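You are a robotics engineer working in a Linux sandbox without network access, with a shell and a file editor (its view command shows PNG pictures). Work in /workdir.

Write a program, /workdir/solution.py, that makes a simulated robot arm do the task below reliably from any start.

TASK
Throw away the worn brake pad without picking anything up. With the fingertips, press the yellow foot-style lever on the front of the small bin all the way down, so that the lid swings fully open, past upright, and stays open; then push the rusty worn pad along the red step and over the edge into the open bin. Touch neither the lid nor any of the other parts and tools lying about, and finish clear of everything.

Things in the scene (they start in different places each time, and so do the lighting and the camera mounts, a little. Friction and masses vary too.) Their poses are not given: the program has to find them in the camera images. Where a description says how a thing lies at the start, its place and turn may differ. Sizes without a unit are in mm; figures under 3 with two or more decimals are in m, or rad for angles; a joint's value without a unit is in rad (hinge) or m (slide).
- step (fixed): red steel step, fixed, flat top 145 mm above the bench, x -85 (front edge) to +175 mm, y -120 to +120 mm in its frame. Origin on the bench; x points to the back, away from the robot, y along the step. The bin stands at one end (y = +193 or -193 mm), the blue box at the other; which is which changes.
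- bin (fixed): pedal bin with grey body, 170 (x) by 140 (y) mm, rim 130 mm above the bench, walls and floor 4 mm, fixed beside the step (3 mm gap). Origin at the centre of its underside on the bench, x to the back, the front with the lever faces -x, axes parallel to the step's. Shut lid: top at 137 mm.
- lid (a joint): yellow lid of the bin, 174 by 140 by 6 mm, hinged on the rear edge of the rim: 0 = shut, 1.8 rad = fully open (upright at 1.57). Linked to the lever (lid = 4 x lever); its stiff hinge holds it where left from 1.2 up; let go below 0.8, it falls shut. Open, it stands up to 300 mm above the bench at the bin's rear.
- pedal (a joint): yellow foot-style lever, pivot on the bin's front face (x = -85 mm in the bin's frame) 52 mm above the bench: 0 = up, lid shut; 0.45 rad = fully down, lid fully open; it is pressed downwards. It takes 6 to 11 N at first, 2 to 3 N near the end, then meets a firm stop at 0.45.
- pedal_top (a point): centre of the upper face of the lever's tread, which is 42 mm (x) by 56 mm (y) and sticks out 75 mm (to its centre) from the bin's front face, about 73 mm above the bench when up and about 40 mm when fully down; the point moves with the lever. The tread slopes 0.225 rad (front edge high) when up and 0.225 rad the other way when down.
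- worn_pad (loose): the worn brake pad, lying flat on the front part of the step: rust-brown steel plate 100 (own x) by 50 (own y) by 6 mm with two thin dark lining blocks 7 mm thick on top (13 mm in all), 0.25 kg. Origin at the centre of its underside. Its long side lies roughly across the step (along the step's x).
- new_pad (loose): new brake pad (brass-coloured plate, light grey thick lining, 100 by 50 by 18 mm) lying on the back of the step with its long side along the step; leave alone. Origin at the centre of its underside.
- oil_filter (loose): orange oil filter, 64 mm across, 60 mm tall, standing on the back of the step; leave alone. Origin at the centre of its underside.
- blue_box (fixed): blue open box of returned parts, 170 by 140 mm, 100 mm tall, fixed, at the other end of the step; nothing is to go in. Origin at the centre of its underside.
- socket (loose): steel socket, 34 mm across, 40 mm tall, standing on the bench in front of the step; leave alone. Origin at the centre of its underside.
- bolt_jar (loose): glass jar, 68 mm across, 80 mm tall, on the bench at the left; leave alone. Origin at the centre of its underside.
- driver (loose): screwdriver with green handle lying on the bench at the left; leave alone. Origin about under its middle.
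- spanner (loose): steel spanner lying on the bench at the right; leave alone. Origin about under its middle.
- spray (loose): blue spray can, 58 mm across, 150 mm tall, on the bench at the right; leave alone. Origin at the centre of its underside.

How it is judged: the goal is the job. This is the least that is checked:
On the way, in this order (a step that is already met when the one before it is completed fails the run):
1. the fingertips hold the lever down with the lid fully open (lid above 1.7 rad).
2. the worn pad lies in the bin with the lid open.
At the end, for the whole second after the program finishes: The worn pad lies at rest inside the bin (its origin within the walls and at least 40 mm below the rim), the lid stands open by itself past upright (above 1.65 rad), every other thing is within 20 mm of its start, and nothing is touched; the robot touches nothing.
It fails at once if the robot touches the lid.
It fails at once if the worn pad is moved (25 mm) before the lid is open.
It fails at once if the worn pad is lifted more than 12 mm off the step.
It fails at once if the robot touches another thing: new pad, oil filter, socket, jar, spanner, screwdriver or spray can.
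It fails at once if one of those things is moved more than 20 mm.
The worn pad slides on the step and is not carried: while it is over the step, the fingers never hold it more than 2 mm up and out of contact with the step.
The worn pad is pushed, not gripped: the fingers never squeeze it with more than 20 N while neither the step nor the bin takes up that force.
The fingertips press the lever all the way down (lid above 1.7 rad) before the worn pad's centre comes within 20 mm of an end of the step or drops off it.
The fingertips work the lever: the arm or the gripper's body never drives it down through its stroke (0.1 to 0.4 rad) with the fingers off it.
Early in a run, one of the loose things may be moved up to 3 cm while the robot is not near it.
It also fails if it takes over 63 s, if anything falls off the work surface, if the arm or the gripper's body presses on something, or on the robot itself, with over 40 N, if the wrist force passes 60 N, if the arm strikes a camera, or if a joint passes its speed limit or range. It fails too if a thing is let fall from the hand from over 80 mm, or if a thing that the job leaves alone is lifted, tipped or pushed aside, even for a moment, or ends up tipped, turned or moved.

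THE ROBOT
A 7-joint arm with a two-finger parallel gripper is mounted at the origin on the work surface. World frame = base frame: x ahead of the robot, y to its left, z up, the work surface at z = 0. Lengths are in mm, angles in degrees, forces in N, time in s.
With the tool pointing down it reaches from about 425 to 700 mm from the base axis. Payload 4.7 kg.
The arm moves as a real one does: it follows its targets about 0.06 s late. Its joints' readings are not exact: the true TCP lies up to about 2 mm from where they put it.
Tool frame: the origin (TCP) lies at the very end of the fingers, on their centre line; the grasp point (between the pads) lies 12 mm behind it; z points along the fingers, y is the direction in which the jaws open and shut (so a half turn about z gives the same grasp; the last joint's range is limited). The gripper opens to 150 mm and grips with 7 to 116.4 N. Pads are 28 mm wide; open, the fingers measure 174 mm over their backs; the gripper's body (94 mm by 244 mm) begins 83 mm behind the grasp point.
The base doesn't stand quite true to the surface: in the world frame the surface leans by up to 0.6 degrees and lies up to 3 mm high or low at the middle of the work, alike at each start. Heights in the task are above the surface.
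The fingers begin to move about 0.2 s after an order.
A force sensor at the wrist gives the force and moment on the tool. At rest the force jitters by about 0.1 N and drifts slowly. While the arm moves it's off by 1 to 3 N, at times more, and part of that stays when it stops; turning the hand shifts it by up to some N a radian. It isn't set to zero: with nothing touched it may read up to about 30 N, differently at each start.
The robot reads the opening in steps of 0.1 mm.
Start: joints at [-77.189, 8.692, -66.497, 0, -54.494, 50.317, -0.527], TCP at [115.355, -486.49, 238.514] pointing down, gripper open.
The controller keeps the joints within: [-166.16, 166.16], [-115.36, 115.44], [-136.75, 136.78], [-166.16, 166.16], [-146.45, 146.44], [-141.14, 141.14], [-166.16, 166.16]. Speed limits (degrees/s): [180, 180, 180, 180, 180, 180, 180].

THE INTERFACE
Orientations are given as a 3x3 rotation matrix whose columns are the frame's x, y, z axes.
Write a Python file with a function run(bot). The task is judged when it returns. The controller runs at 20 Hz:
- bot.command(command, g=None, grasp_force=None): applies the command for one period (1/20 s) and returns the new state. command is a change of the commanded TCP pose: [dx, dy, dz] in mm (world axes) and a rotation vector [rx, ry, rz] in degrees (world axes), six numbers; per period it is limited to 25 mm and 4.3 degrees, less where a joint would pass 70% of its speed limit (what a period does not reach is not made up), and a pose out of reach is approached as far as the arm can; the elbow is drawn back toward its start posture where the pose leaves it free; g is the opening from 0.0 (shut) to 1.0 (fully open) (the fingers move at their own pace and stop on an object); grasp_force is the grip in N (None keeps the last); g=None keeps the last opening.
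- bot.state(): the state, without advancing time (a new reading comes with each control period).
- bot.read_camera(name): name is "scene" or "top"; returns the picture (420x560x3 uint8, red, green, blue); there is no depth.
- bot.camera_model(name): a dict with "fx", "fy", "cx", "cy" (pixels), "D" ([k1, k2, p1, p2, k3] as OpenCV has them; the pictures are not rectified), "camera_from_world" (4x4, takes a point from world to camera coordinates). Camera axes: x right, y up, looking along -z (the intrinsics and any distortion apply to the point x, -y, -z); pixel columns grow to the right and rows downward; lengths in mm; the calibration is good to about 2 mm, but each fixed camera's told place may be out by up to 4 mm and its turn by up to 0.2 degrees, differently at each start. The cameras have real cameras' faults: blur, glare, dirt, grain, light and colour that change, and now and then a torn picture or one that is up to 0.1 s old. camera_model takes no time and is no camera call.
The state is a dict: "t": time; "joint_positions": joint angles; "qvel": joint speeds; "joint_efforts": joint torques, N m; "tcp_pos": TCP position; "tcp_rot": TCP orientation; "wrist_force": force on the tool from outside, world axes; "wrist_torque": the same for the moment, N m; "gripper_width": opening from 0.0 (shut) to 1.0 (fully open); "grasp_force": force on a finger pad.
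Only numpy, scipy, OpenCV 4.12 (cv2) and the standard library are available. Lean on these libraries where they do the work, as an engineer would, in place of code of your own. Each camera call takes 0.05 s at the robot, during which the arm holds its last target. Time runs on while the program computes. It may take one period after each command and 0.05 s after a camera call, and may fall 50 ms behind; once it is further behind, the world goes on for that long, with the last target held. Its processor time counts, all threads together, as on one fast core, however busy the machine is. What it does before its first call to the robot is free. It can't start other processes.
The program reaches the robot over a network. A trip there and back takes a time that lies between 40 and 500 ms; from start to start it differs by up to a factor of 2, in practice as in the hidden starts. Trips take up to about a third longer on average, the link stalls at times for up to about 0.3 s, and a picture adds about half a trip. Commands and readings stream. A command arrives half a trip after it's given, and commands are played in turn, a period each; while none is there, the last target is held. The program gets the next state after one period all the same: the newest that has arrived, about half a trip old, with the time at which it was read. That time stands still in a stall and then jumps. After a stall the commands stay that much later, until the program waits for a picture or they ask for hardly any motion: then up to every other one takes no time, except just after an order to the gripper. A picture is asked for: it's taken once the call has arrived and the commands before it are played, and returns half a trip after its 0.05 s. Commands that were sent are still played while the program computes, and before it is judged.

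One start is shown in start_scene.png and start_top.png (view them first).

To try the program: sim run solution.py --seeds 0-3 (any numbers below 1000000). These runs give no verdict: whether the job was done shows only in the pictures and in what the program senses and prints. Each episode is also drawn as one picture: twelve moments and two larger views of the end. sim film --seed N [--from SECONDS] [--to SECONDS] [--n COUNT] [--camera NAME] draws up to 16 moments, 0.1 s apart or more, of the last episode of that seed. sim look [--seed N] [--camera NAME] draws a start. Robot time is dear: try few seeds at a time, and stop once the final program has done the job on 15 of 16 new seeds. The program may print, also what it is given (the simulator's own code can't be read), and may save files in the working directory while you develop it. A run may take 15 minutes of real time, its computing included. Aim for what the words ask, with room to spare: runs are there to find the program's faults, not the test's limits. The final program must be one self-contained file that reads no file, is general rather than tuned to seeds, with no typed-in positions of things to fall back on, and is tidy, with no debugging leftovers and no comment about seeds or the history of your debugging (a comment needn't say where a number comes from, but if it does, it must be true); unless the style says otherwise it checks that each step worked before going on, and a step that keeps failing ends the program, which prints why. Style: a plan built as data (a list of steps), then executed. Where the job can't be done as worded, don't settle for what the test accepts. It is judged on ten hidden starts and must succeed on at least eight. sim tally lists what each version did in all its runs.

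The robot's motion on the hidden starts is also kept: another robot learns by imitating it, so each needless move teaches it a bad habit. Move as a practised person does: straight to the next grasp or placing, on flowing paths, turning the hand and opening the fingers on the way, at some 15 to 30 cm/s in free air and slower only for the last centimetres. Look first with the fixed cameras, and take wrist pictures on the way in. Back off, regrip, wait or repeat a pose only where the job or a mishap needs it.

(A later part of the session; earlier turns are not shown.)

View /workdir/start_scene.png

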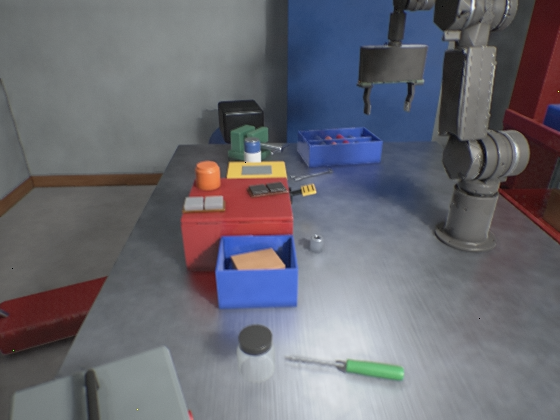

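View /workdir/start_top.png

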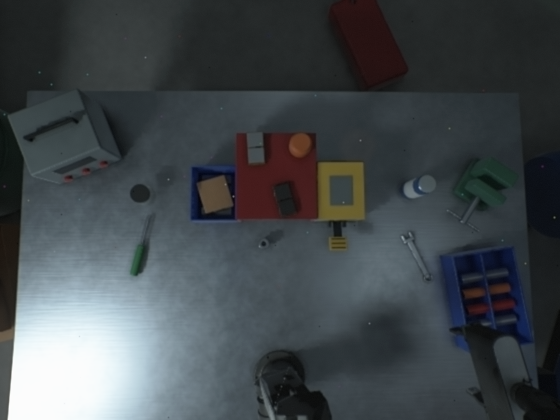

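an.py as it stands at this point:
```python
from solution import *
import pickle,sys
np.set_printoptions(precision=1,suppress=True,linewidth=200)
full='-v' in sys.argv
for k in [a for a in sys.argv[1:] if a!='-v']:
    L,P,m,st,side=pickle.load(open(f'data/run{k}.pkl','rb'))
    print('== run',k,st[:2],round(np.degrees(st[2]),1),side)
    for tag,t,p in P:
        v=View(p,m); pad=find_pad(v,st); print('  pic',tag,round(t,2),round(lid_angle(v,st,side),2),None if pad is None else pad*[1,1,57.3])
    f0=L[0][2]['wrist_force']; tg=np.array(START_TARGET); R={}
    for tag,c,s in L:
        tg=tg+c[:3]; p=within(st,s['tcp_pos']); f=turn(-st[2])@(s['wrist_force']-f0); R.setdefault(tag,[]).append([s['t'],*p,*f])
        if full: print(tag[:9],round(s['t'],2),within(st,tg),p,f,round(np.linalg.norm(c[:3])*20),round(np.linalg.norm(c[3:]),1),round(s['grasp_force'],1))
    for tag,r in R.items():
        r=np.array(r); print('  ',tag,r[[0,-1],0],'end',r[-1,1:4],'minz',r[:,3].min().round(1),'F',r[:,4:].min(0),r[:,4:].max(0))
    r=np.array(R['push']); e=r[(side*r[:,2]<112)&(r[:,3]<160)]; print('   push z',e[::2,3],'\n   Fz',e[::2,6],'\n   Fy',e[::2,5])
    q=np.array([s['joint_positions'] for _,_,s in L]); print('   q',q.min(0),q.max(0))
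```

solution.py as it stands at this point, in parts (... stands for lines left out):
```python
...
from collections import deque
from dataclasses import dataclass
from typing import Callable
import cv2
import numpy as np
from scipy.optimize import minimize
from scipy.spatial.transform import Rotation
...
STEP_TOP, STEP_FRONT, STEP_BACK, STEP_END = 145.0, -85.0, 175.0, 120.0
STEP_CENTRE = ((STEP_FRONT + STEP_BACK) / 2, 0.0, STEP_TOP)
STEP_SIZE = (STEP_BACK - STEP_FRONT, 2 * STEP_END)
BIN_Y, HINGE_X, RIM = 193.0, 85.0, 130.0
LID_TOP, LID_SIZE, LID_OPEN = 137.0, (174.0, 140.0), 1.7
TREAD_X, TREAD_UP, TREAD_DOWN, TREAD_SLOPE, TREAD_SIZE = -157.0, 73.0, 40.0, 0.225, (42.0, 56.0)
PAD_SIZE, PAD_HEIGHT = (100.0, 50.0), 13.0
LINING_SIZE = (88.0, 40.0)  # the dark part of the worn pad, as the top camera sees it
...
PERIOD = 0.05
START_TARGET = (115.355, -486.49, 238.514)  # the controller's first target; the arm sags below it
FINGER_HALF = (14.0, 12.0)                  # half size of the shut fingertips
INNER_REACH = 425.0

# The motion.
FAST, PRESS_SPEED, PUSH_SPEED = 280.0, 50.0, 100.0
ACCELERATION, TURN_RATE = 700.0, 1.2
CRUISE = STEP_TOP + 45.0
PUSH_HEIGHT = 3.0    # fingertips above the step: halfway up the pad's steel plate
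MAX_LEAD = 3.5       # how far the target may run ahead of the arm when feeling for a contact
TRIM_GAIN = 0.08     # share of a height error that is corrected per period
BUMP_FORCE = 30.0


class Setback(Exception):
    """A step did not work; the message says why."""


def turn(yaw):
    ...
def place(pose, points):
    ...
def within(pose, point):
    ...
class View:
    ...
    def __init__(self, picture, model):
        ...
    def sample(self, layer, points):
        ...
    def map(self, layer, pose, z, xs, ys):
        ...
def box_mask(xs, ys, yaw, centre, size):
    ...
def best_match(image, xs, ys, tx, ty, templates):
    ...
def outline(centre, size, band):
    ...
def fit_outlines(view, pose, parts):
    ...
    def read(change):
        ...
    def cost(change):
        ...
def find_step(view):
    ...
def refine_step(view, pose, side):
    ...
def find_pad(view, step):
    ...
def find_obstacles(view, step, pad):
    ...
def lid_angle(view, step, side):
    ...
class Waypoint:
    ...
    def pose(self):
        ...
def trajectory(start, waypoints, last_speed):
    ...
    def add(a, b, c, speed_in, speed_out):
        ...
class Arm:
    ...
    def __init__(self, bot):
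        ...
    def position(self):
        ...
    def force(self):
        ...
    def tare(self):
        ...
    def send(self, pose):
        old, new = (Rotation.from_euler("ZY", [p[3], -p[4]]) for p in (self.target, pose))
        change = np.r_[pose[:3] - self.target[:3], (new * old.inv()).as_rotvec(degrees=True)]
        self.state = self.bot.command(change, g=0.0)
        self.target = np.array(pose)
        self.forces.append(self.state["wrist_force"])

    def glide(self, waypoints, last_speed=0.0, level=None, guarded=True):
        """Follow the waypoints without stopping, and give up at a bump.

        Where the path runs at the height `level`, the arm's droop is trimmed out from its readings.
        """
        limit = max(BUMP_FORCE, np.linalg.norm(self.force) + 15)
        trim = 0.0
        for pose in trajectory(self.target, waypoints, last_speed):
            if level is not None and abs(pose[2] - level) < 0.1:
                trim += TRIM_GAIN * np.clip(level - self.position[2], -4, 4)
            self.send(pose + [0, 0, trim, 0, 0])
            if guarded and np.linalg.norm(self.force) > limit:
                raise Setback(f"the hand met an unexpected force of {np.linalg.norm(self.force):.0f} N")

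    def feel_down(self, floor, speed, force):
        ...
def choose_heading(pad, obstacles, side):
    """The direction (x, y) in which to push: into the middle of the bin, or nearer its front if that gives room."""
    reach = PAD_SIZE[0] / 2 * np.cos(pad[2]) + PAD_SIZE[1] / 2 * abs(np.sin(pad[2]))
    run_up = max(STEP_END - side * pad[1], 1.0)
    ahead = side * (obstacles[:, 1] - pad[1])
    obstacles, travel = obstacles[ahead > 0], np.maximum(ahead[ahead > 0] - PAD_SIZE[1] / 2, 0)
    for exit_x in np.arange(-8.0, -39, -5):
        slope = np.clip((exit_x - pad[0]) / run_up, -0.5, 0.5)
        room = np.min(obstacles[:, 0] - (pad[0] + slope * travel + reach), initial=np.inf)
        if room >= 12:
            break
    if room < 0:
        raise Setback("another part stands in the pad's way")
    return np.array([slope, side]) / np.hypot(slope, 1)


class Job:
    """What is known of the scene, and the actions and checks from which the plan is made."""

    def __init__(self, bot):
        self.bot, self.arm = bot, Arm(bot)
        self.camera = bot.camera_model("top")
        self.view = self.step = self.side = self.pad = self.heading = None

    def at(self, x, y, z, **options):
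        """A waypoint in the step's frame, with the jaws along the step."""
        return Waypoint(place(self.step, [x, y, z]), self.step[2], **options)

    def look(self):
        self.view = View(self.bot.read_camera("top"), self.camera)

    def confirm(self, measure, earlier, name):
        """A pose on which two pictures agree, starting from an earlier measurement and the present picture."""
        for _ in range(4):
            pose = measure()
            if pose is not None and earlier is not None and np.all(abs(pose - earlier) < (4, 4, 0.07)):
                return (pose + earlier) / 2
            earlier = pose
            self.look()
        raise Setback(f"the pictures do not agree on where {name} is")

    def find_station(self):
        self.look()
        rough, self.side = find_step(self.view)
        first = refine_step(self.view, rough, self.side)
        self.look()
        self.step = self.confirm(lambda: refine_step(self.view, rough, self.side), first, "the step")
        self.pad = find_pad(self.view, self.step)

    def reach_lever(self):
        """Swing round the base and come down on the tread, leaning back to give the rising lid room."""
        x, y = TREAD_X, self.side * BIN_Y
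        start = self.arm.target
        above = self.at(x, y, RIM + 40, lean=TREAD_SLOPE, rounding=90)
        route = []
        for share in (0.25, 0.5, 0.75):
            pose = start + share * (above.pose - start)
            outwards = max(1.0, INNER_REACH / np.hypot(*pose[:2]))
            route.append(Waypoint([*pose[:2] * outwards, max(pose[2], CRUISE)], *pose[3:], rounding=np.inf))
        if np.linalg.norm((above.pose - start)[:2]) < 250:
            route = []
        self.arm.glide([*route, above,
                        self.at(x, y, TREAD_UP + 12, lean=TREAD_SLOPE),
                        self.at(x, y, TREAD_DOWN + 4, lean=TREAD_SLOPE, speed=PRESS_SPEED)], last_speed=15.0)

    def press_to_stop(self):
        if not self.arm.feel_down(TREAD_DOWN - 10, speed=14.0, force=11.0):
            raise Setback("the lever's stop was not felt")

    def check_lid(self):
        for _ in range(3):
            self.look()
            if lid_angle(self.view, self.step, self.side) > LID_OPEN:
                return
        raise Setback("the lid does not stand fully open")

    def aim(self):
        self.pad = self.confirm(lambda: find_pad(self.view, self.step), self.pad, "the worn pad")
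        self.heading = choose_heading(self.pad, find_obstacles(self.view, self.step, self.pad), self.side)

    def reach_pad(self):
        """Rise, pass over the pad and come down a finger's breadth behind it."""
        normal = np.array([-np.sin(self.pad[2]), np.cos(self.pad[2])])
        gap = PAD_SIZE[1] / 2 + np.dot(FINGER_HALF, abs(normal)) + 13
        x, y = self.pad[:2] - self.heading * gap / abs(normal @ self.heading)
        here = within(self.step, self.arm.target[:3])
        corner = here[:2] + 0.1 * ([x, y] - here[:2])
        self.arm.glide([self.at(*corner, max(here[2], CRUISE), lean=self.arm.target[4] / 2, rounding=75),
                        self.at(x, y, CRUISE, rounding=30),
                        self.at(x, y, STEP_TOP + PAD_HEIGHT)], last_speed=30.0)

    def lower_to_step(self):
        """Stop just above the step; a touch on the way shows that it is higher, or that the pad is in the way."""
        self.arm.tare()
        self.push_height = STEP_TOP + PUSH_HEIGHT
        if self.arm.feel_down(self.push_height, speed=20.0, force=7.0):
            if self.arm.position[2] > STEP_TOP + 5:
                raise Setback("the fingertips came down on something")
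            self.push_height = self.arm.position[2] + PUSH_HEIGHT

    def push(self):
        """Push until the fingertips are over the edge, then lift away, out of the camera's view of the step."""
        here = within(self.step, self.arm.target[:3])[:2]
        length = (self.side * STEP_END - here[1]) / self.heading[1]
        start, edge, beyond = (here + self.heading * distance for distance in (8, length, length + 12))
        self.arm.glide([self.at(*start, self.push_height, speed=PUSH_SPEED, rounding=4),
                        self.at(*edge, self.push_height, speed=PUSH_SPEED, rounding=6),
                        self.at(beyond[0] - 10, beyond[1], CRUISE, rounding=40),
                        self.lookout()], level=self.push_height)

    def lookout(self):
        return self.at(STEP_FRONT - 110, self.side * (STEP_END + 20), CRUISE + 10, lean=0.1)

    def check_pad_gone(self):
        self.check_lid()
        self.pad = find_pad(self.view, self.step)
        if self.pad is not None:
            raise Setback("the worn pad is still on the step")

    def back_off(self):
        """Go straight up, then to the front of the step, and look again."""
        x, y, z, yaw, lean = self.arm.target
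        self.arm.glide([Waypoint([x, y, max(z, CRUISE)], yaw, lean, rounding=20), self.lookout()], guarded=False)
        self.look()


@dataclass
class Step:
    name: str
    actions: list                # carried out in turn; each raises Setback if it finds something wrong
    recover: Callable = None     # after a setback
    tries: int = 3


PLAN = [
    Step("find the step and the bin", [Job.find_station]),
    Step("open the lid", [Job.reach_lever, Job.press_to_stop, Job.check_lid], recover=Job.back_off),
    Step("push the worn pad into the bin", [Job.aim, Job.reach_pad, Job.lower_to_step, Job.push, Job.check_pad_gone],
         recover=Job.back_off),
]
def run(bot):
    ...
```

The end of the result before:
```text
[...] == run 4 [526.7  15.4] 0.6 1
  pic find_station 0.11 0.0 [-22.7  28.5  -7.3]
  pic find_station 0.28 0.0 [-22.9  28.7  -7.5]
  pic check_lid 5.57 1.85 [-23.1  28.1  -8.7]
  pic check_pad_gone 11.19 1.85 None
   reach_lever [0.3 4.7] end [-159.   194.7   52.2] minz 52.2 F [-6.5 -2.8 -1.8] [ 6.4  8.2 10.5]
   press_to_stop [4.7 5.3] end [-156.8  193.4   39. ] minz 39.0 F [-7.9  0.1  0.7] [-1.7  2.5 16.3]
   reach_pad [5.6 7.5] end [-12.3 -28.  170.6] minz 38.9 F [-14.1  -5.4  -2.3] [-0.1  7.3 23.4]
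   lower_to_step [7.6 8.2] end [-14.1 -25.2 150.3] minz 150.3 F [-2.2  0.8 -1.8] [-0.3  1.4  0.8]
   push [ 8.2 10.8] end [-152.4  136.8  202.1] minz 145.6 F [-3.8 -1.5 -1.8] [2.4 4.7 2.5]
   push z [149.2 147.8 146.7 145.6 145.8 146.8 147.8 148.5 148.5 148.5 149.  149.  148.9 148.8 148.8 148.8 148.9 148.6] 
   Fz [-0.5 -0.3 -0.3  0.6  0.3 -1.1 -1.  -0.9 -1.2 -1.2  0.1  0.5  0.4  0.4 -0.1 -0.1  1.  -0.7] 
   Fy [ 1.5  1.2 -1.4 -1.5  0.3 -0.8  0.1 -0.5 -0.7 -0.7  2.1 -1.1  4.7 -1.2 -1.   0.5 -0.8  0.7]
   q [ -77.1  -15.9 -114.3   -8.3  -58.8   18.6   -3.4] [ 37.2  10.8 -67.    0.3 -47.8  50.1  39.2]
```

```bash
cd /workdir; python3 an.py 1 -v | awk '($2>4.4 && $2<5.8) || ($2>8.3 && $2<11.2)'; echo; python3 an.py 3 -v | awk '($2>6.0 && $2<8.3)'; python3 - <<'E'
import pickle,numpy as np
np.set_printoptions(precision=1,suppress=True,linewidth=200)
L=pickle.load(open('/workdir/data/run3.pkl','rb'))[0]
for t,c,s in L:
    if 6.4<s['t']<8.6: print(round(s['t'],2),round(s['tcp_pos'][2],1),s['qvel'],s['joint_efforts'][:4])
E
```

View /workdir/pics/film_5_12.png

```text
press_to_ 4.42 [-157.  -193.    38.9] [-156.9 -191.8   41.5] [0.  1.  0.1] 13 0.0 0.8
press_to_ 4.47 [-157.  -193.    38.2] [-156.8 -191.8   40.8] [ 0.8  0.8 -1.1] 14 0.0 0.2
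press_to_ 4.53 [-157.  -193.    37.5] [-156.8 -192.1   40.6] [ 0.3  0.6 -0.5] 14 0.0 0.4
press_to_ 4.58 [-157.  -193.    37.1] [-156.8 -192.2   40.3] [0.1 1.2 0.6] 8 0.0 0.7
press_to_ 4.62 [-157.  -193.    36.8] [-156.7 -192.2   39.7] [-0.3  0.9  0.6] 5 0.0 1.1
press_to_ 4.67 [-157.  -193.    36.2] [-156.6 -192.2   39.5] [-2.4  1.4  4.1] 13 0.0 2.3
press_to_ 4.72 [-157. -193.   36.] [-156.6 -192.2   39.5] [-5.   1.7 10.9] 3 0.0 6.2
reach_pad 5.05 [-156.9 -192.9   36.9] [-156.5 -192.2   39.3] [-12.2   1.8  26.6] 18 0.0 15.1
reach_pad 5.1 [-156.9 -192.9   37.9] [-156.5 -192.2   39.3] [-12.2   1.7  26.6] 18 0.0 15.1
reach_pad 5.14 [-156.9 -192.9   40.4] [-156.6 -192.2   39.3] [-12.3   1.7  26.6] 51 0.0 15.0
reach_pad 5.2 [-156.9 -192.9   44.7] [-156.5 -192.2   39.3] [-12.2   1.7  26.7] 86 0.0 15.0
reach_pad 5.25 [-156.9 -192.9   50.8] [-156.5 -192.2   39.4] [-9.6  1.9 23.6] 121 0.0 13.4
reach_pad 5.3 [-156.9 -192.9   58.6] [-156.7 -192.3   39.6] [ 2.7  2.  -1.3] 156 0.0 0.3
reach_pad 5.35 [-156.9 -192.9   68.1] [-159.8 -192.8   41.2] [-0.4 -0.1 -4.4] 191 0.0 0.0
reach_pad 5.4 [-156.9 -192.9   79.4] [-161.7 -193.2   46.6] [-0.5  0.7 -4.6] 225 0.0 0.0
reach_pad 5.45 [-156.9 -192.9   92.4] [-160.9 -193.3   56.1] [-0.1 -0.8 -3.9] 260 0.0 0.0
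reach_pad 5.5 [-156.9 -192.9  106.3] [-159.2 -193.2   67.9] [ 1.7  0.6 -2.4] 279 0.0 0.0
reach_pad 5.55 [-156.9 -192.9  120.3] [-158.5 -193.3   80.4] [ 0.6  0.6 -2.4] 279 0.0 0.0
reach_pad 5.6 [-156.9 -192.9  134.2] [-158.3 -193.3   94. ] [ 0.5 -0.5 -3. ] 279 0.0 0.0
reach_pad 5.65 [-156.9 -192.9  147.2] [-157.7 -193.4  108.2] [ 0.9  0.2 -2.5] 259 0.0 0.0
reach_pad 5.7 [-156.9 -192.9  158.4] [-157.2 -193.4  122.5] [ 0.9  0.1 -3.1] 225 0.0 0.0
reach_pad 5.75 [-156.9 -192.9  167.9] [-156.8 -193.3  136.2] [ 0.3  0.1 -1.2] 190 0.0 0.0
lower_to_ 8.35 [-32.1  43.1 154.1] [-31.9  40.4 156.1] [ 0.8  0.2 -2. ] 8 0.0 0.0
lower_to_ 8.4 [-32.1  43.1 153.1] [-31.2  40.1 155.4] [ 0.8  0.2 -1.7] 20 0.0 0.0
lower_to_ 8.45 [-32.1  43.1 152.1] [-30.7  39.8 155.4] [ 0.7  0.4 -0.9] 20 0.0 0.0
lower_to_ 8.5 [-32.1  43.1 151.9] [-30.3  39.5 154.9] [ 1.1  0.5 -0.7] 5 0.0 0.0
lower_to_ 8.55 [-32.1  43.1 151.4] [-30.3  39.1 153.9] [ 0.8 -0.  -1.2] 9 0.0 0.0
lower_to_ 8.6 [-32.1  43.1 150.4] [-30.8  39.5 152.7] [ 0.7 -0.5 -1.9] 20 0.0 0.0
lower_to_ 8.65 [-32.1  43.1 149.4] [-31.3  40.5 152.3] [ 0.5  0.1 -1.5] 20 0.0 0.0
lower_to_ 8.7 [-32.1  43.1 148.8] [-31.3  41.3 152.1] [ 0.8  0.4 -0.5] 13 0.0 0.0
lower_to_ 8.75 [-32.1  43.1 148.6] [-31.4  41.9 151.3] [ 1.   0.8 -1. ] 3 0.0 0.0
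lower_to_ 8.8 [-32.1  43.1 148. ] [-31.6  42.2 150. ] [ 0.9  0.4 -1.2] 12 0.0 0.0
push 8.85 [-32.   42.2 147.8] [-32.   42.4 148.9] [ 0.4  0.2 -1.9] 18 0.0 0.0
push 8.9 [-31.6  39.6 147.8] [-32.1  42.7 148.4] [ 0.2  0.  -1.2] 52 0.0 0.0
push 8.95 [-31.   35.4 147.7] [-32.   42.9 148.2] [ 0.5  0.3 -0.9] 86 0.0 0.0
push 9.0 [-30.2  30.5 147.7] [-32.   42.8 147.6] [ 0.9  0.4 -0.7] 100 0.0 0.0
push 9.05 [-29.5  25.5 147.8] [-32.2  42.3 146.4] [ 1.1  1.  -0.1] 100 0.0 0.0
push 9.1 [-28.8  20.6 147.9] [-32.7  41.4 144.7] [-0.3  0.5 26.1] 100 0.0 20.1
push 9.15 [-28.1  15.7 148.1] [-31.9  40.8 145.1] [-1.   4.4 -0.2] 100 0.0 0.0
push 9.2 [-27.3  10.8 148.4] [-30.1  36.6 144.9] [-2.5  7.5  0.1] 100 0.0 0.0
push 9.25 [-26.6   5.8 148.6] [-28.5  29.7 145. ] [ 0.5  1.4 -1.4] 100 0.0 4.9
push 9.3 [-25.9   0.9 148.9] [-28.2  22.9 145.1] [ 0.5  2.8 -3.1] 100 0.0 0.7
push 9.35 [-25.1  -4.  149.1] [-27.7  16.7 145.6] [-0.2  2.4 -2.8] 100 0.0 0.6
push 9.39 [-24.4  -8.9 149.3] [-27.2  11.7 146.2] [ 0.1  1.8 -2.3] 100 0.0 0.6
push 9.44 [-23.7 -13.9 149.4] [-26.4   5.9 147. ] [ 0.   2.2 -2.1] 100 0.0 0.7
push 9.5 [-23.  -18.8 149.5] [-25.4  -0.9 147.9] [ 0.9  1.9 -1.3] 100 0.0 0.6
push 9.55 [-22.2 -23.7 149.5] [-24.5  -6.6 148.5] [ 1.1  0.7 -2. ] 100 0.0 0.6
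push 9.6 [-21.5 -28.6 149.5] [-23.7 -12.1 148.9] [ 1.   1.7 -1.8] 100 0.0 0.6
push 9.63 [-20.8 -33.6 149.4] [-23.2 -15.7 149.1] [ 1.   1.3 -1.4] 100 0.0 0.6
push 9.69 [-20.  -38.5 149.3] [-22.3 -21.8 149.2] [ 0.9  1.3 -2.4] 100 0.0 0.6
push 9.75 [-19.3 -43.4 149.2] [-21.5 -27.8 149.3] [ 1.   1.6 -1.9] 100 0.0 0.6
push 9.8 [-18.6 -48.3 149.1] [-20.8 -32.9 149.4] [ 0.8  1.9 -2.2] 100 0.0 0.7
push 9.85 [-17.9 -53.3 149. ] [-20.1 -37.8 149.4] [-0.   1.9 -1.7] 100 0.0 0.7
push 9.9 [-17.1 -58.2 148.9] [-19.3 -42.7 149.4] [ 0.4  1.4 -1.3] 100 0.0 0.8
push 9.95 [-16.4 -63.1 148.8] [-18.5 -47.6 149.4] [ 0.3  2.4 -0.4] 100 0.0 1.0
push 9.99 [-15.7 -68.  148.7] [-17.9 -51.8 149.3] [ 0.3  2.4 -0.2] 100 0.0 1.0
push 10.04 [-15.  -73.  148.6] [-17.1 -56.9 149.4] [0.7 1.6 0.1] 100 0.0 1.2
push 10.09 [-14.2 -77.9 148.5] [-16.3 -61.8 149.4] [ 0.6  2.5 -0.2] 100 0.0 1.3
push 10.15 [-13.5 -82.8 148.4] [-15.3 -67.5 149.4] [-0.3  3.7  1.4] 100 0.0 1.6
push 10.19 [-12.8 -87.7 148.3] [-14.7 -71.4 149.3] [0.3 3.3 1.8] 100 0.0 1.7
push 10.25 [-12.  -92.7 148.2] [-13.8 -77.3 149.1] [0.8 3.3 0.9] 100 0.0 1.5
push 10.3 [-11.3 -97.6 148.1] [-13.2 -82.2 148.9] [1.1 3.  0.2] 100 0.0 1.5
push 10.35 [ -10.6 -102.5  148. ] [-12.6 -87.3 148.6] [0.4 3.4 0.7] 100 0.0 1.5
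push 10.4 [  -9.9 -107.4  147.9] [-12.  -92.3 148.5] [-0.1  3.9  2.1] 100 0.0 1.6
push 10.45 [  -9.1 -112.4  147.9] [-11.1 -97.7 148.3] [0.2 2.8 0.6] 100 0.0 1.2
push 10.48 [  -8.6 -116.6  148.2] [ -10.7 -101.6  148.1] [ 0.8  1.3 -0.4] 86 0.0 0.1
push 10.55 [  -8.5 -119.5  149.8] [ -10.1 -109.6  147.3] [ 0.6 -0.  -1. ] 66 0.0 0.0
push 10.6 [  -9.  -121.4  152.9] [  -9.3 -115.1  147.3] [ 0.4  0.3 -1.5] 74 0.0 0.0
push 10.65 [ -10.  -122.8  157.9] [  -8.5 -120.6  147.5] [ 0.6  0.4 -1.7] 105 0.0 0.0
push 10.7 [ -11.3 -124.7  164.5] [  -8.1 -126.   148.4] [ 0.9  0.1 -1.4] 140 0.0 0.0
push 10.73 [ -12.7 -126.6  171.1] [  -8.2 -129.7  149.3] [ 1.9 -2.6 -1.6] 140 0.0 0.0
push 10.8 [ -15.2 -128.1  176.6] [ -12.1 -132.5  152.9] [ 1.1 -2.6 -3.9] 124 0.0 0.0
push 10.85 [ -19.3 -129.6  181.3] [ -15.  -130.2  159.2] [ 0.8 -3.2 -3.7] 128 0.1 0.0
push 10.9 [ -25.4 -130.9  185.3] [ -16.  -128.7  167.4] [ 0.2  0.7 -1.1] 147 0.2 0.0
push 10.95 [ -33.6 -132.   188.6] [ -16.  -127.7  174.7] [ 2.6  0.5 -1. ] 179 0.2 0.0
push 11.0 [ -44.  -133.   190.9] [ -18.8 -127.5  181.2] [ 3.2 -0.9 -2.2] 214 0.3 0.0
push 11.05 [ -56.3 -133.7  192.2] [ -23.7 -128.   188.1] [4.3 0.2 0.1] 249 0.4 0.0
push 11.1 [ -70.1 -134.3  192.9] [ -31.3 -129.3  193.1] [3.1 0.8 0.5] 276 0.4 0.0
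push 11.15 [ -84.  -135.   193.7] [ -41.6 -131.   195.5] [ 3.2  0.4 -1.8] 279 0.4 0.0
push 11.18 [ -97.9 -135.6  194.5] [ -49.6 -132.4  196.6] [ 2.3 -0.5 -1.9] 279 0.4 0.0

reach_pad 6.03 [-31.8  57.  180.1] [-37.6  47.7 184.2] [-2.4  6.5 -1.2] 91 0.1 0.0
reach_pad 6.08 [-31.2  58.1 175.6] [-33.5  52.2 182.7] [-0.7  2.3 -2.7] 92 0.0 0.0
reach_pad 6.14 [-31.2  58.2 169.9] [-31.3  56.4 179.5] [-2.2  0.6 -0.6] 114 0.0 0.0
reach_pad 6.19 [-31.2  58.2 164.3] [-31.1  58.6 176.6] [-1.9  1.5 -1.7] 113 0.0 0.0
reach_pad 6.22 [-31.2  58.2 160.3] [-31.   59.1 175.1] [-2.9  1.2 -1.7] 79 0.0 0.0
reach_pad 6.28 [-31.2  58.2 158. ] [-29.1  58.6 172.6] [-2.3 -0.1  1.8] 46 0.0 0.0
lower_to_ 6.33 [-31.2  58.2 157. ] [-27.9  58.2 168. ] [-0.   0.9 -0.6] 20 0.0 0.0
lower_to_ 6.38 [-31.2  58.2 156. ] [-29.4  57.9 162.5] [-1.8  0.9 -2.8] 20 0.0 0.0
lower_to_ 6.43 [-31.2  58.2 155. ] [-30.9  57.8 159.3] [-2.8  0.8 -2.4] 20 0.0 0.0
lower_to_ 6.47 [-31.2  58.2 154.5] [-31.6  57.7 158.2] [-2.6  0.5 -1.8] 10 0.0 0.0
lower_to_ 6.53 [-31.2  58.2 154.5] [-31.5  57.6 157.4] [-3.3  0.7 -0.4] 0 0.0 0.0
lower_to_ 6.58 [-31.2  58.2 153.9] [-31.2  57.6 156.4] [-2.5  0.4 -1.4] 13 0.0 0.0
lower_to_ 6.62 [-31.2  58.2 152.9] [-31.3  57.6 155.4] [-2.9  0.6 -1.6] 20 0.0 0.0
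lower_to_ 6.69 [-31.2  58.2 151.9] [-31.1  57.6 155.1] [-2.5  0.8 -0.4] 19 0.0 0.0
lower_to_ 6.73 [-31.2  58.2 151.6] [-30.9  57.7 154.8] [-2.6  0.7 -0.4] 6 0.0 0.0
lower_to_ 6.78 [-31.2  58.2 151.3] [-31.1  57.8 153.8] [-2.6  0.8 -1. ] 7 0.0 0.0
lower_to_ 6.83 [-31.2  58.2 150.3] [-31.5  58.  152.4] [-2.4  0.6 -1.8] 19 0.0 0.0
lower_to_ 6.88 [-31.2  58.2 149.3] [-31.7  58.1 151.6] [-2.8  0.5 -1.5] 20 0.0 0.0
lower_to_ 6.93 [-31.2  58.2 148.3] [-31.3  58.1 151.4] [-2.4  0.6 -0.5] 20 0.0 0.0
lower_to_ 6.98 [-31.2  58.2 148. ] [-30.8  58.2 150.7] [-2.   0.6 -0.5] 7 0.0 0.0
push 7.03 [-31.1  57.3 147.8] [-31.   58.2 149.5] [-2.3  0.3 -0.5] 18 0.0 0.0
push 7.08 [-30.7  54.8 147.7] [-31.2  58.3 148.5] [-2.4  0.5 -1.3] 52 0.0 0.0
push 7.13 [-30.2  50.5 147.6] [-31.4  58.2 147.8] [-2.6  0.4 -1.3] 86 0.0 0.0
push 7.18 [-29.5  45.6 147.6] [-31.2  58.2 147.6] [-2.5  0.8 -0.6] 99 0.0 0.0
push 7.24 [-28.9  40.6 147.7] [-31.2  57.2 147.4] [-3.   3.4 -0.3] 99 0.0 0.0
push 7.29 [-28.3  35.7 147.7] [-31.   52.8 146.7] [-2.5  1.4 -0.4] 99 0.0 0.0
push 7.34 [-27.6  30.8 147.8] [-30.6  47.1 145.8] [-2.   0.6 -1.1] 100 0.0 0.0
push 7.39 [-27.   25.8 148. ] [-30.5  42.3 145.3] [-2.7 14.2  1.2] 100 0.0 1.8
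push 7.43 [-26.3  20.9 148.2] [-30.5  38.3 145.3] [-2.1  6.1  2.1] 100 0.0 3.0
push 7.49 [-25.7  16.  148.4] [-30.4  32.5 145.3] [-3.2  7.9  3.2] 100 0.0 2.6
push 7.53 [-25.   11.  148.6] [-29.9  28.2 145.3] [-3.1  5.5  4.7] 100 0.0 3.4
push 7.58 [-24.4   6.1 148.9] [-29.4  23.2 145.3] [-3.4  6.1  2.8] 100 0.0 2.9
push 7.63 [-23.8   1.2 149.1] [-28.8  18.2 145.4] [-2.8  5.7  2.6] 100 0.0 2.7
push 7.68 [-23.1  -3.8 149.3] [-28.1  13.1 145.4] [-3.   4.7  2.4] 100 0.0 2.4
push 7.74 [-22.5  -8.7 149.5] [-27.4   7.3 145.4] [-2.1  3.7  1.5] 100 0.0 2.0
push 7.79 [-21.8 -13.6 149.7] [-26.9   2.1 145.5] [-2.9  2.6 -0.3] 100 0.0 1.3
push 7.82 [-21.2 -18.6 149.9] [-26.6  -0.5 145.5] [-2.8  2.1 -1.9] 100 0.0 0.9
push 7.88 [-20.6 -23.5 150.1] [-25.7  -6.9 145.8] [-3.   1.5 -2.3] 100 0.0 0.5
push 7.93 [-19.9 -28.4 150.3] [-24.3 -13.1 146.7] [-2.6  2.  -3. ] 100 0.0 0.5
push 7.98 [-19.3 -33.4 150.4] [-23.  -18.3 147.6] [-2.9  1.6 -1.3] 100 0.0 0.5
push 8.04 [-18.6 -38.3 150.4] [-21.7 -24.3 148.6] [-2.9  1.7 -1.4] 99 0.0 0.5
push 8.08 [-18.  -43.2 150.4] [-20.9 -28.5 149. ] [-2.9  2.  -1.4] 99 0.0 0.6
push 8.12 [-17.3 -48.2 150.3] [-20.1 -32.7 149.4] [-3.3  1.5 -1.8] 100 0.0 0.6
push 8.18 [-16.7 -53.1 150.2] [-19.1 -38.5 149.7] [-2.4  2.4 -1.7] 100 0.0 0.6
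push 8.22 [-16.1 -58.  150. ] [-18.5 -42.7 149.9] [-2.4  1.8 -2.1] 100 0.0 0.5
push 8.29 [-15.4 -63.  149.9] [-17.6 -49.3 149.9] [-2.8  1.1 -1.6] 100 0.0 0.6
6.43 159.3 [-0.   0.3 -4.8 -0.2  0.7 -0.8 -0. ] [  3.6 -29.   17.4  -3.4]
6.47 158.2 [ 0.  -0.4 -2.6 -0.2  0.8 -0.6  0.1] [  4.  -27.2  16.2  -3.4]
6.53 157.4 [ 0.  -0.  -2.7 -0.1  0.9 -3.4 -0. ] [  4.5 -26.5  14.9  -3.4]
6.58 156.4 [-0.1  0.4 -2.8 -0.   0.3 -3.5  0. ] [  4.8 -26.2  15.4  -3.4]
6.62 155.4 [ 0.  -0.1 -1.4  0.  -0.  -1.  -0.1] [  5.3 -26.1  16.1  -3.4]
6.69 155.1 [ 0.3 -0.3 -0.6 -0.1  0.1 -1.9  0.1] [  4.2 -25.5  15.   -3.3]
6.73 154.8 [ 0.4  0.1 -2.   0.  -0.2 -2.3 -0. ] [  4.2 -24.5  14.6  -3.3]
6.78 153.8 [ 0.3  0.2 -3.   0.  -0.1 -2.1  0. ] [  4.  -23.9  15.2  -3.4]
6.83 152.4 [ 0.2  0.8 -1.9  0.1 -0.  -1.4 -0. ] [  4.  -26.6  15.8  -3.4]
6.88 151.6 [ 0.1  0.2 -1.1 -0.   0.8 -0.2  0. ] [  4.1 -26.9  15.9  -3.4]
6.93 151.4 [ 0.1 -0.1 -1.2 -0.   0.8 -2.1 -0. ] [  4.1 -25.8  15.1  -3.4]
6.98 150.7 [ 0.   0.2 -2.1  0.   0.6 -2.1  0.1] [  4.1 -25.3  14.8  -3.4]
7.03 149.5 [ 0.   0.5 -2.6 -0.1  0.1 -2.  -0. ] [  4.1 -26.   15.3  -3.4]
7.08 148.5 [ 0.   0.6 -1.9  0.1 -0.1 -1.4  0.1] [  4.1 -26.7  15.8  -3.4]
7.13 147.8 [-0.1  0.2 -0.4 -0.  -0.  -0.6 -0.1] [  0.4 -26.8  15.9  -3.4]
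7.18 147.6 [-0.3  0.2  0.3 -0.   0.2 -0.5 -3.7] [ -4.4 -26.   16.3  -3.5]
7.24 147.4 [-5.2  1.  -0.2 -0.5  0.   0.1 -7.4] [-10.3 -25.   19.5  -3.5]
7.29 146.7 [-10.5   1.7  -0.   -0.3   0.8  -0.1  -9.2] [ -6.1 -25.7  23.5  -3.6]
7.34 145.8 [-11.1   1.8   0.    0.2   0.7  -0.   -9.7] [ -3.7 -26.3  28.2  -3.6]
7.39 145.3 [-7.5  0.6  0.6 -4.7  1.8  2.9 -8.9] [ -4.1 -25.6  33.5  -3.6]
7.43 145.3 [-9.   2.1  1.7 -1.3  1.   3.7 -7.7] [ -8.1 -23.1  32.7  -3.4]
7.49 145.3 [ -9.8   1.9   2.5  -1.2   0.1   0.7 -15.1] [ -7.2 -23.2  32.9  -3.5]
7.53 145.3 [ -9.7   2.3   2.7  -0.5   0.6   1.9 -10.8] [ -6.6 -23.9  33.   -3.5]
7.58 145.3 [-9.5  2.4  3.1 -0.3  0.6  1.5 -9.6] [ -6.6 -24.3  33.3  -3.5]
7.63 145.4 [-9.5  2.7  3.4 -0.4  0.7  1.5 -9.6] [ -6.5 -24.7  33.7  -3.5]
7.68 145.4 [-9.7  2.8  3.5 -0.3  0.8  1.8 -9.4] [ -6.2 -25.2  33.9  -3.5]
7.74 145.4 [-9.5  2.9  3.7 -0.1  0.8  1.9 -9.4] [ -5.9 -25.6  34.3  -3.5]
7.79 145.5 [-9.9  3.3  4.3 -0.2  0.5  2.  -7. ] [ -5.9 -26.2  35.1  -3.5]
7.82 145.5 [-10.2   3.4   4.7  -0.3   0.6   1.9  -7.2] [ -5.5 -26.9  35.7  -3.5]
7.88 145.8 [-10.3   3.5   5.6  -0.3   0.7   2.2  -7.7] [ -4.  -28.1  36.6  -3.5]
7.93 146.7 [-9.8  3.2  6.3  0.   1.1  2.4 -8.1] [ -4.3 -27.7  36.1  -3.5]
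7.98 147.6 [-9.7  3.3  6.4  0.1  1.2  2.4 -8.3] [ -4.5 -27.4  35.7  -3.5]
8.04 148.6 [-9.6  3.5  6.2 -0.1  1.1  2.5 -8.5] [ -4.4 -27.4  35.6  -3.5]
8.08 149.0 [-9.4  3.7  5.9  0.   1.2  2.4 -8.6] [ -4.4 -27.5  35.7  -3.5]
8.12 149.4 [-9.3  3.8  5.7  0.1  1.2  2.5 -8.7] [ -4.5 -27.6  35.7  -3.5]
8.18 149.7 [-9.2  4.   5.6  0.1  1.4  2.3 -8.7] [ -4.5 -27.7  35.7  -3.5]
8.22 149.9 [-9.2  4.2  5.5 -0.   1.4  2.5 -8.7] [ -4.5 -27.8  35.8  -3.5]
8.29 149.9 [-9.1  4.3  5.4 -0.   1.5  2.4 -8.7] [ -4.5 -28.1  35.8  -3.5]
8.33 149.8 [-8.9  4.3  5.6 -0.1  1.6  2.4 -8.8] [ -4.6 -28.1  35.8  -3.5]
8.38 149.9 [-8.9  4.6  5.6  0.1  1.7  2.6 -8.8] [ -4.8 -28.   35.6  -3.5]
8.42 149.8 [-8.9  4.6  5.8  0.   1.6  2.5 -8.8] [ -4.8 -28.   35.5  -3.5]
8.48 149.9 [-8.8  4.8  6.  -0.   1.6  2.7 -8.8] [ -5.1 -27.8  35.2  -3.5]
8.53 149.8 [-8.8  4.9  6.1  0.1  1.7  2.9 -8.8] [ -5.4 -27.7  35.   -3.5]
8.56 149.8 [-8.7  5.   6.1  0.   1.9  2.8 -8.7] [ -5.5 -27.6  34.9  -3.5]
```

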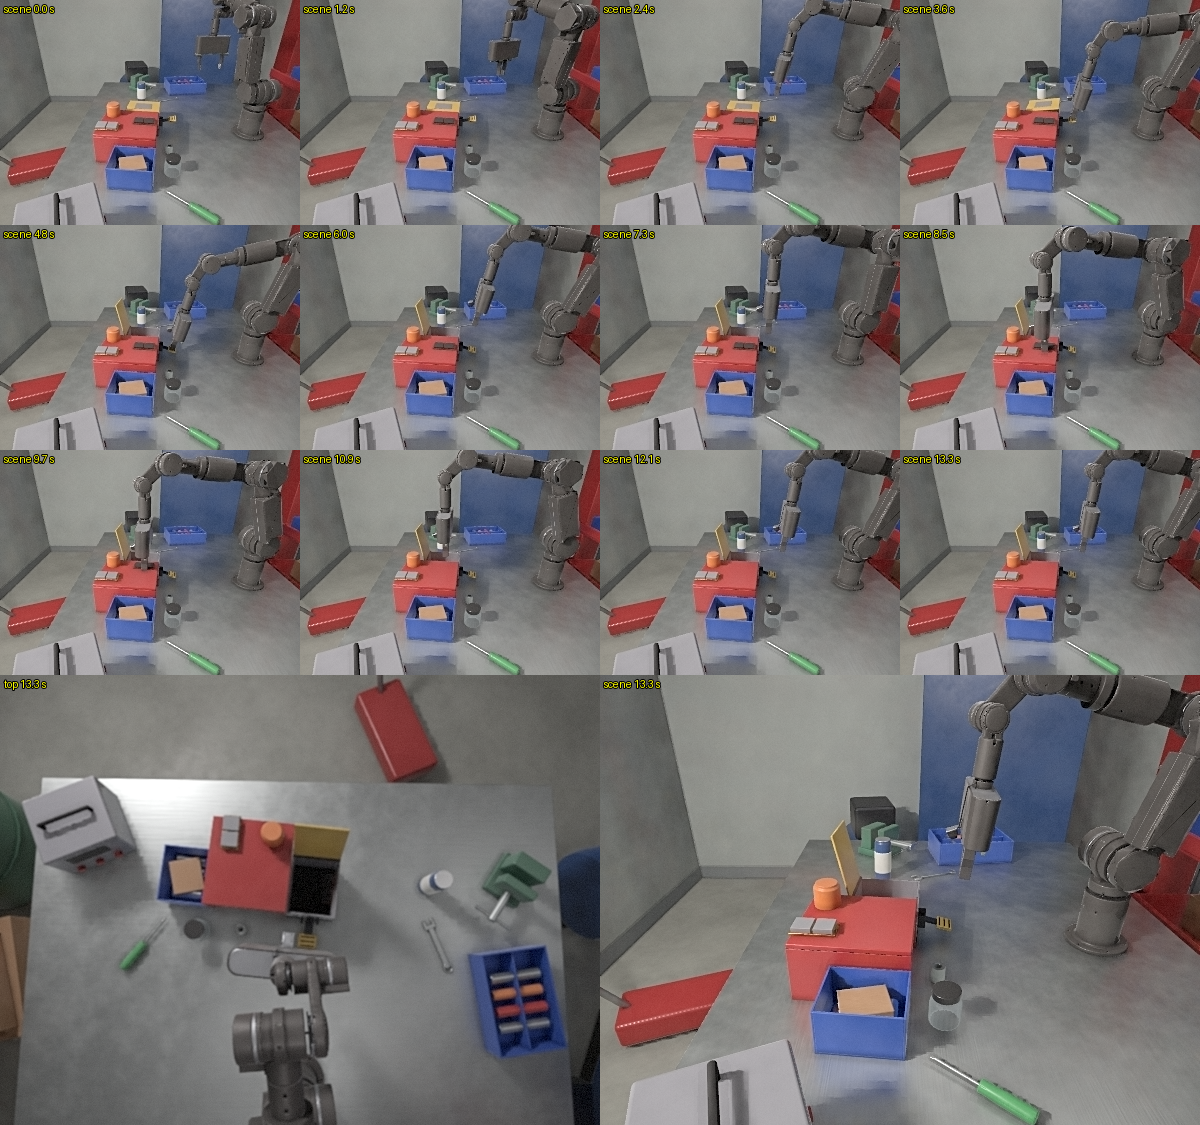

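```bash
cd /workdir; python3 - <<'E'
s=open('solution.py').read()
def rep(a,b):
    global s
    assert s.count(a)==1,a
    s=s.replace(a,b)
def between(a,b,new):
    global s
    i=s.index(a); j=s.index(b,i); s=s[:i]+new+s[j:]
between("    def glide(","            if guarded",'''    def glide(self, waypoints, last_speed=0.0, guarded=True):
        """Follow the waypoints without stopping, and give up at a bump."""
        self.state = self.bot.state()
        limit = max(BUMP_FORCE, np.linalg.norm(self.force) + 15)
        for pose in trajectory(self.target, waypoints, last_speed):
            self.send(pose)
''')
between("PUSH_HEIGHT = 3.0","MAX_LEAD",'''PUSH_HEIGHT = STEP_TOP + 3.5  # about halfway up the pad's steel plate
DIP = 3.0                     # the hand sinks for a moment when it turns from going down to going sideways
''')
between("MAX_LEAD = 3.5","BUMP_FORCE","MAX_LEAD = 3.5                # how far the target may run ahead of the arm when feeling for a contact\n")
between("    def lower_to_step","    def lookout",'''    def lower_to_step(self):
        self.arm.tare()
        if self.arm.feel_down(PUSH_HEIGHT + DIP, speed=18.0, force=8.0):
            raise Setback("the fingertips came down on something")

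    def push(self):
        """Push until the fingertips are over the edge, then lift away, out of the camera's view of the step."""
        here = within(self.step, self.arm.target[:3])[:2]
        length = (self.side * STEP_END - here[1]) / self.heading[1]
        settled, edge, beyond = (here + self.heading * way for way in (min(60, length / 2), length, length + 12))
        self.arm.glide([self.at(*settled, PUSH_HEIGHT, speed=PUSH_SPEED, rounding=20),
                        self.at(*edge, PUSH_HEIGHT, speed=PUSH_SPEED, rounding=8),
                        self.at(beyond[0] - 10, beyond[1], CRUISE, rounding=40),
                        self.lookout()])

''')
rep('''        self.check_lid()
        self.pad = find_pad(self.view, self.step)
''','''        self.look()
        self.pad = find_pad(self.view, self.step)
''')
between("    def find_station","    def reach_lever",'''    def find_station(self):
        def measure():
            rough, self.side = find_step(self.view)
            return refine_step(self.view, rough, self.side)

        self.look()
        self.step = self.confirm(measure, None, "the step")
        self.pad = find_pad(self.view, self.step)

''')
between("        route = []\n        for share","        self.arm.glide([*route",'''        legs = int(np.linalg.norm((above.pose - start)[:2]) / 200) + 1
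        route = []
        for pose in np.linspace(start, above.pose, legs + 1)[1:-1]:
            outwards = max(1.0, INNER_REACH / np.hypot(*pose[:2]))
            route.append(Waypoint([*pose[:2] * outwards, max(pose[2], CRUISE)], *pose[3:], rounding=np.inf))
''')
rep('''         recover=Job.back_off),
]''','''         recover=Job.back_off),
    Step("leave the lid standing open", [Job.check_lid], tries=1),
]''')
open('solution.py','w').write(s)
E
cat > df.py <<'E'
import pickle,sys,cv2,numpy as np
T=[]
for k in sys.argv[1:]:
    P=pickle.load(open(f'data/run{k}.pkl','rb'))[1]
    g=lambda p:cv2.cvtColor(p,cv2.COLOR_RGB2GRAY).astype(np.float32)
    a=g(P[0][2]); b=g([p for p in P if p[0]=='check_lid'][0][2]); c=g(P[-1][2])
    n=lambda x:np.clip(128+(x/np.median(x)-1)*110,0,255)
    T.append(np.uint8(np.dstack([n(c),n(b),n(a)]))[90:320,60:500])
while len(T)%4:T.append(T[0]*0)
cv2.imwrite('m.png',np.vstack([np.hstack(T[i:i+4]) for i in range(0,len(T),4)]))
E
(cat solution.py; echo "TOUCH=False"; cat wrap.txt) > dev.py; sim run dev.py --seeds 200-203; python3 an.py 5 6 7 8; python3 df.py 0 1 2 3 4 5 6 7 8
```

View /workdir/m.png

```text
seed 200: ran (13.04 s, 0.1 s of it while the program computed)
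  peaks (forces smoothed over 0.04 s; joint_speed as a share of its limit): {'wrist_N': 30.51, 'joint_speed': 0.32}
  printed:
    Done: the lid stands open and the worn pad has gone over the edge.
    log 7
seed 201: ran (12.52 s, 0.05 s of it while the program computed)
  peaks (forces smoothed over 0.04 s; joint_speed as a share of its limit): {'wrist_N': 23.81, 'joint_speed': 0.28}
  printed:
    Done: the lid stands open and the worn pad has gone over the edge.
    log 6
seed 202: ran (11.37 s, 0.06 s of it while the program computed)
  peaks (forces smoothed over 0.04 s; joint_speed as a share of its limit): {'wrist_N': 29.73, 'joint_speed': 0.33}
  printed:
    Done: the lid stands open and the worn pad has gone over the edge.
    log 5
seed 203: ran (13.75 s, 0.11 s of it while the program computed)
  peaks (forces smoothed over 0.04 s; joint_speed as a share of its limit): {'wrist_N': 27.97, 'joint_speed': 0.26}
  printed:
    Done: the lid stands open and the worn pad has gone over the edge.
    log 8
seed 200 drawn, picture: /workdir/pics/film_11_200.png
seed 201 drawn, picture: /workdir/pics/film_11_201.png
seed 202 drawn, picture: /workdir/pics/film_11_202.png
seed 203 drawn, picture: /workdir/pics/film_11_203.png
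4 run
== run 5 [511.1 -22.4] 3.1 -1
  pic find_station 0.21 0.0 [-24.1   2.1 -12.4]
  pic find_station 0.38 0.0 [-23.8   2.7 -15.2]
  pic check_lid 3.99 1.83 [-24.5   3.2 -15.3]
  pic check_pad_gone 9.86 1.83 None
  pic check_lid 10.03 1.83 None
   reach_lever [0.5 3.3] end [-159.7 -193.6   51.3] minz 51.3 F [-5.5 -2.4 -3.5] [0.6 2.8 9. ]
   press_to_stop [3.3 3.8] end [-158.1 -194.2   39.9] minz 39.9 F [-6.8 -0.5  1.4] [-1.6  1.4 13.1]
   reach_pad [4. 6.] end [-29.1  63.9 172.8] minz 39.8 F [-12.7  -3.2  -3. ] [ 0.5  4.7 25.2]
   lower_to_step [6.1 6.5] end [-31.8  60.7 154.5] minz 154.5 F [-2.  -1.4 -2. ] [-0.2 -0.7  0.8]
   push [6.5 9.6] end [-179.6 -142.9  204.9] minz 146.2 F [-18.9  -8.6  -4.5] [10.   6.9  5.8]
   push z [153.6 151.9 151.4 149.5 147.7 146.2 146.8 147.4 147.8 148.  148.2 148.4 148.4 148.4 148.5 148.5 148.5 148.7 148.6 148.5] 
   Fz [ 0.1 -0.1  0.6  0.6  0.9  0.   0.5  0.1 -0.  -1.  -0.3 -1.  -0.4 -0.7 -0.5 -0.8  0.1  1.   0.1 -0.2] 
   Fy [-0.7 -0.9  0.8 -1.2  0.4  0.3  0.4 -0.   0.   0.  -0.3 -0.7 -0.1 -0.7 -0.5  0.5  0.2  0.5 -1.2 -0.6]
   q [ -77.1  -14.8 -112.1   -0.3  -59.8   19.5  -47.9] [  4.   13.3 -67.1   9.9 -48.4  50.    0.7]
== run 6 [551.3  29. ] 1.6 1
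  pic find_station 0.1 0.0 [-29.9  16.4 -14.4]
  pic find_station 0.23 0.0 [-29.9  16.4 -14.5]
  pic check_lid 5.38 1.84 [-29.9  16.5 -14.8]
  pic check_pad_gone 11.08 1.84 None
  pic check_lid 11.2 1.84 None
   reach_lever [0.3 4.7] end [-158.9  194.6   49.6] minz 49.6 F [-5.2 -2.9 -2.9] [ 1.7  2.8 12.5]
   press_to_stop [4.7 5.2] end [-156.7  193.4   38.7] minz 38.7 F [-3.8 -0.2  1. ] [-0.4  0.9  8.5]
   reach_pad [5.4 7.3] end [-42.4 -35.9 185.3] minz 38.5 F [-10.5  -3.   -5.8] [ 2.   5.4 19.3]
   lower_to_step [7.4 8. ] end [-40.7 -36.  154.2] minz 154.2 F [-1.4 -2.5 -2.1] [0.1 0.1 3.2]
   push [ 8.1 10.9] end [-189.4  142.   206. ] minz 146.8 F [-2.7 -4.  -2.1] [1.8 2.5 2.2]
   push z [153.  151.5 150.6 148.1 146.8 147.1 147.4 147.8 148.  148.1 148.2 148.3 148.4 148.4 148.7 148.9 148.5] 
   Fz [-0.5 -0.2  0.5  0.6  1.4  0.2 -0.8 -0.7 -0.3 -0.8 -0.8 -0.9 -0.9  0.  -0.2  2.  -1. ] 
   Fy [-0.8 -1.  -2.6 -0.9 -3.1 -1.9  2.4 -1.4 -2.3 -2.  -1.9 -1.9 -1.4 -2.2 -2.9 -2.1 -0.3]
   q [ -77.1  -14.8 -111.1   -8.   -59.    18.9   -2.9] [ 36.3  18.1 -65.4   0.3 -46.5  50.1  37.5]
== run 7 [549.9  26.4] -5.5 1
  pic find_station 0.12 0.0 [-11.7   0.9 -12. ]
  pic find_station 0.33 0.0 [-11.8   1.1 -12.4]
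  pic check_lid 5.79 1.83 [-11.7   0.7 -12.6]
  pic check_pad_gone 11.53 1.83 None
  pic check_lid 11.7 1.83 None
   reach_lever [0.4 4.8] end [-158.8  194.6   53.6] minz 53.6 F [-3.5 -5.3 -0.9] [ 3.1 13.9 10.9]
   press_to_stop [4.9 5.6] end [-156.5  193.2   37.6] minz 37.6 F [-2.3 -0.9  3.1] [ 0.9  0.7 11.6]
   reach_pad [5.9 7.8] end [-11.2 -56.6 171.9] minz 37.4 F [-12.8  -3.3  -1.6] [ 2.9  3.9 28.1]
   lower_to_step [7.9 8.3] end [-13.6 -52.9 152.9] minz 152.9 F [-0.3 -1.  -0.1] [2.  0.4 2.7]
   push [ 8.4 11.4] end [-188.9  142.   205.9] minz 146.5 F [-2.2 -3.1  0.1] [4.3 1.2 4. ]
   push z [151.9 151.5 150.9 149.5 148.  146.5 146.6 147.1 147.6 147.9 148.1 148.2 148.4 148.4 148.4 148.4 148.7 148.9 148.5] 
   Fz [1.6 2.  1.7 1.7 3.  2.7 1.1 1.4 1.7 1.4 1.5 1.6 1.5 0.9 1.5 0.9 1.6 2.6 1.6] 
   Fy [-0.1 -0.8 -1.2 -0.7 -2.8 -2.8 -2.3 -1.5 -2.5 -1.9 -1.1 -1.9 -1.5 -2.3 -2.3 -2.1 -3.1 -0.6 -0.1]
   q [ -77.1  -14.2 -106.1   -9.6  -58.9   20.6   -0.7] [ 37.5  20.1 -63.1   0.3 -45.3  50.1  46.1]
== run 8 [545.9  86.3] -4.2 1
  pic find_station 0.1 0.0 [-13.6 -18.7  -0.5]
  pic find_station 0.28 0.0 [-13.6 -19.   -0.4]
  pic check_lid 6.23 1.86 [-13.5 -19.   -0.5]
  pic check_pad_gone 12.29 1.86 None
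  pic check_lid 12.43 1.86 None
   reach_lever [0.4 5. ] end [-158.9  194.9   60.3] minz 60.3 F [-3.1 -6.4 -2.8] [ 5.5  4.3 11.7]
   press_to_stop [5.1 6. ] end [-156.5  193.5   37.6] minz 37.6 F [-2.6 -0.8 -0.3] [2.8 0.7 9.6]
   reach_pad [6.3 8.3] end [-12.5 -70.6 169.6] minz 37.4 F [-10.5  -2.7  -4. ] [ 5.3  4.6 22.5]
   lower_to_step [8.3 8.8] end [-15.6 -68.8 153. ] minz 153.0 F [ 1.8 -0.6 -2.1] [2.9 0.1 0.9]
   push [ 8.9 12. ] end [-176.6  143.2  205.2] minz 146.9 F [ 0.8 -3.5 -3.2] [4.9 2.1 2.5]
   push z [152.1 151.4 150.7 148.6 147.1 146.9 146.9 147.1 147.6 147.8 148.1 148.3 148.3 148.4 148.4 148.4 148.7 148.5 148.6 149.1 148.5] 
   Fz [-1.  -0.7 -0.1  0.1  0.2  1.3 -0.6 -0.9 -1.4 -2.3 -2.1 -1.5 -2.  -2.  -1.2 -1.2 -0.4 -1.2 -0.5 -0.1 -0.5] 
   Fy [-0.1 -0.1 -2.3 -2.9 -3.5 -2.5 -1.   2.1 -0.1 -1.6 -1.5 -1.9 -1.7 -1.5 -2.3 -2.3 -1.8 -2.4 -2.6 -2.8 -0.7]
   q [ -77.1  -12.7 -101.6  -10.4  -58.7   22.2   -0.9] [ 44.   22.  -60.7   0.3 -44.5  50.1  51.6]
```

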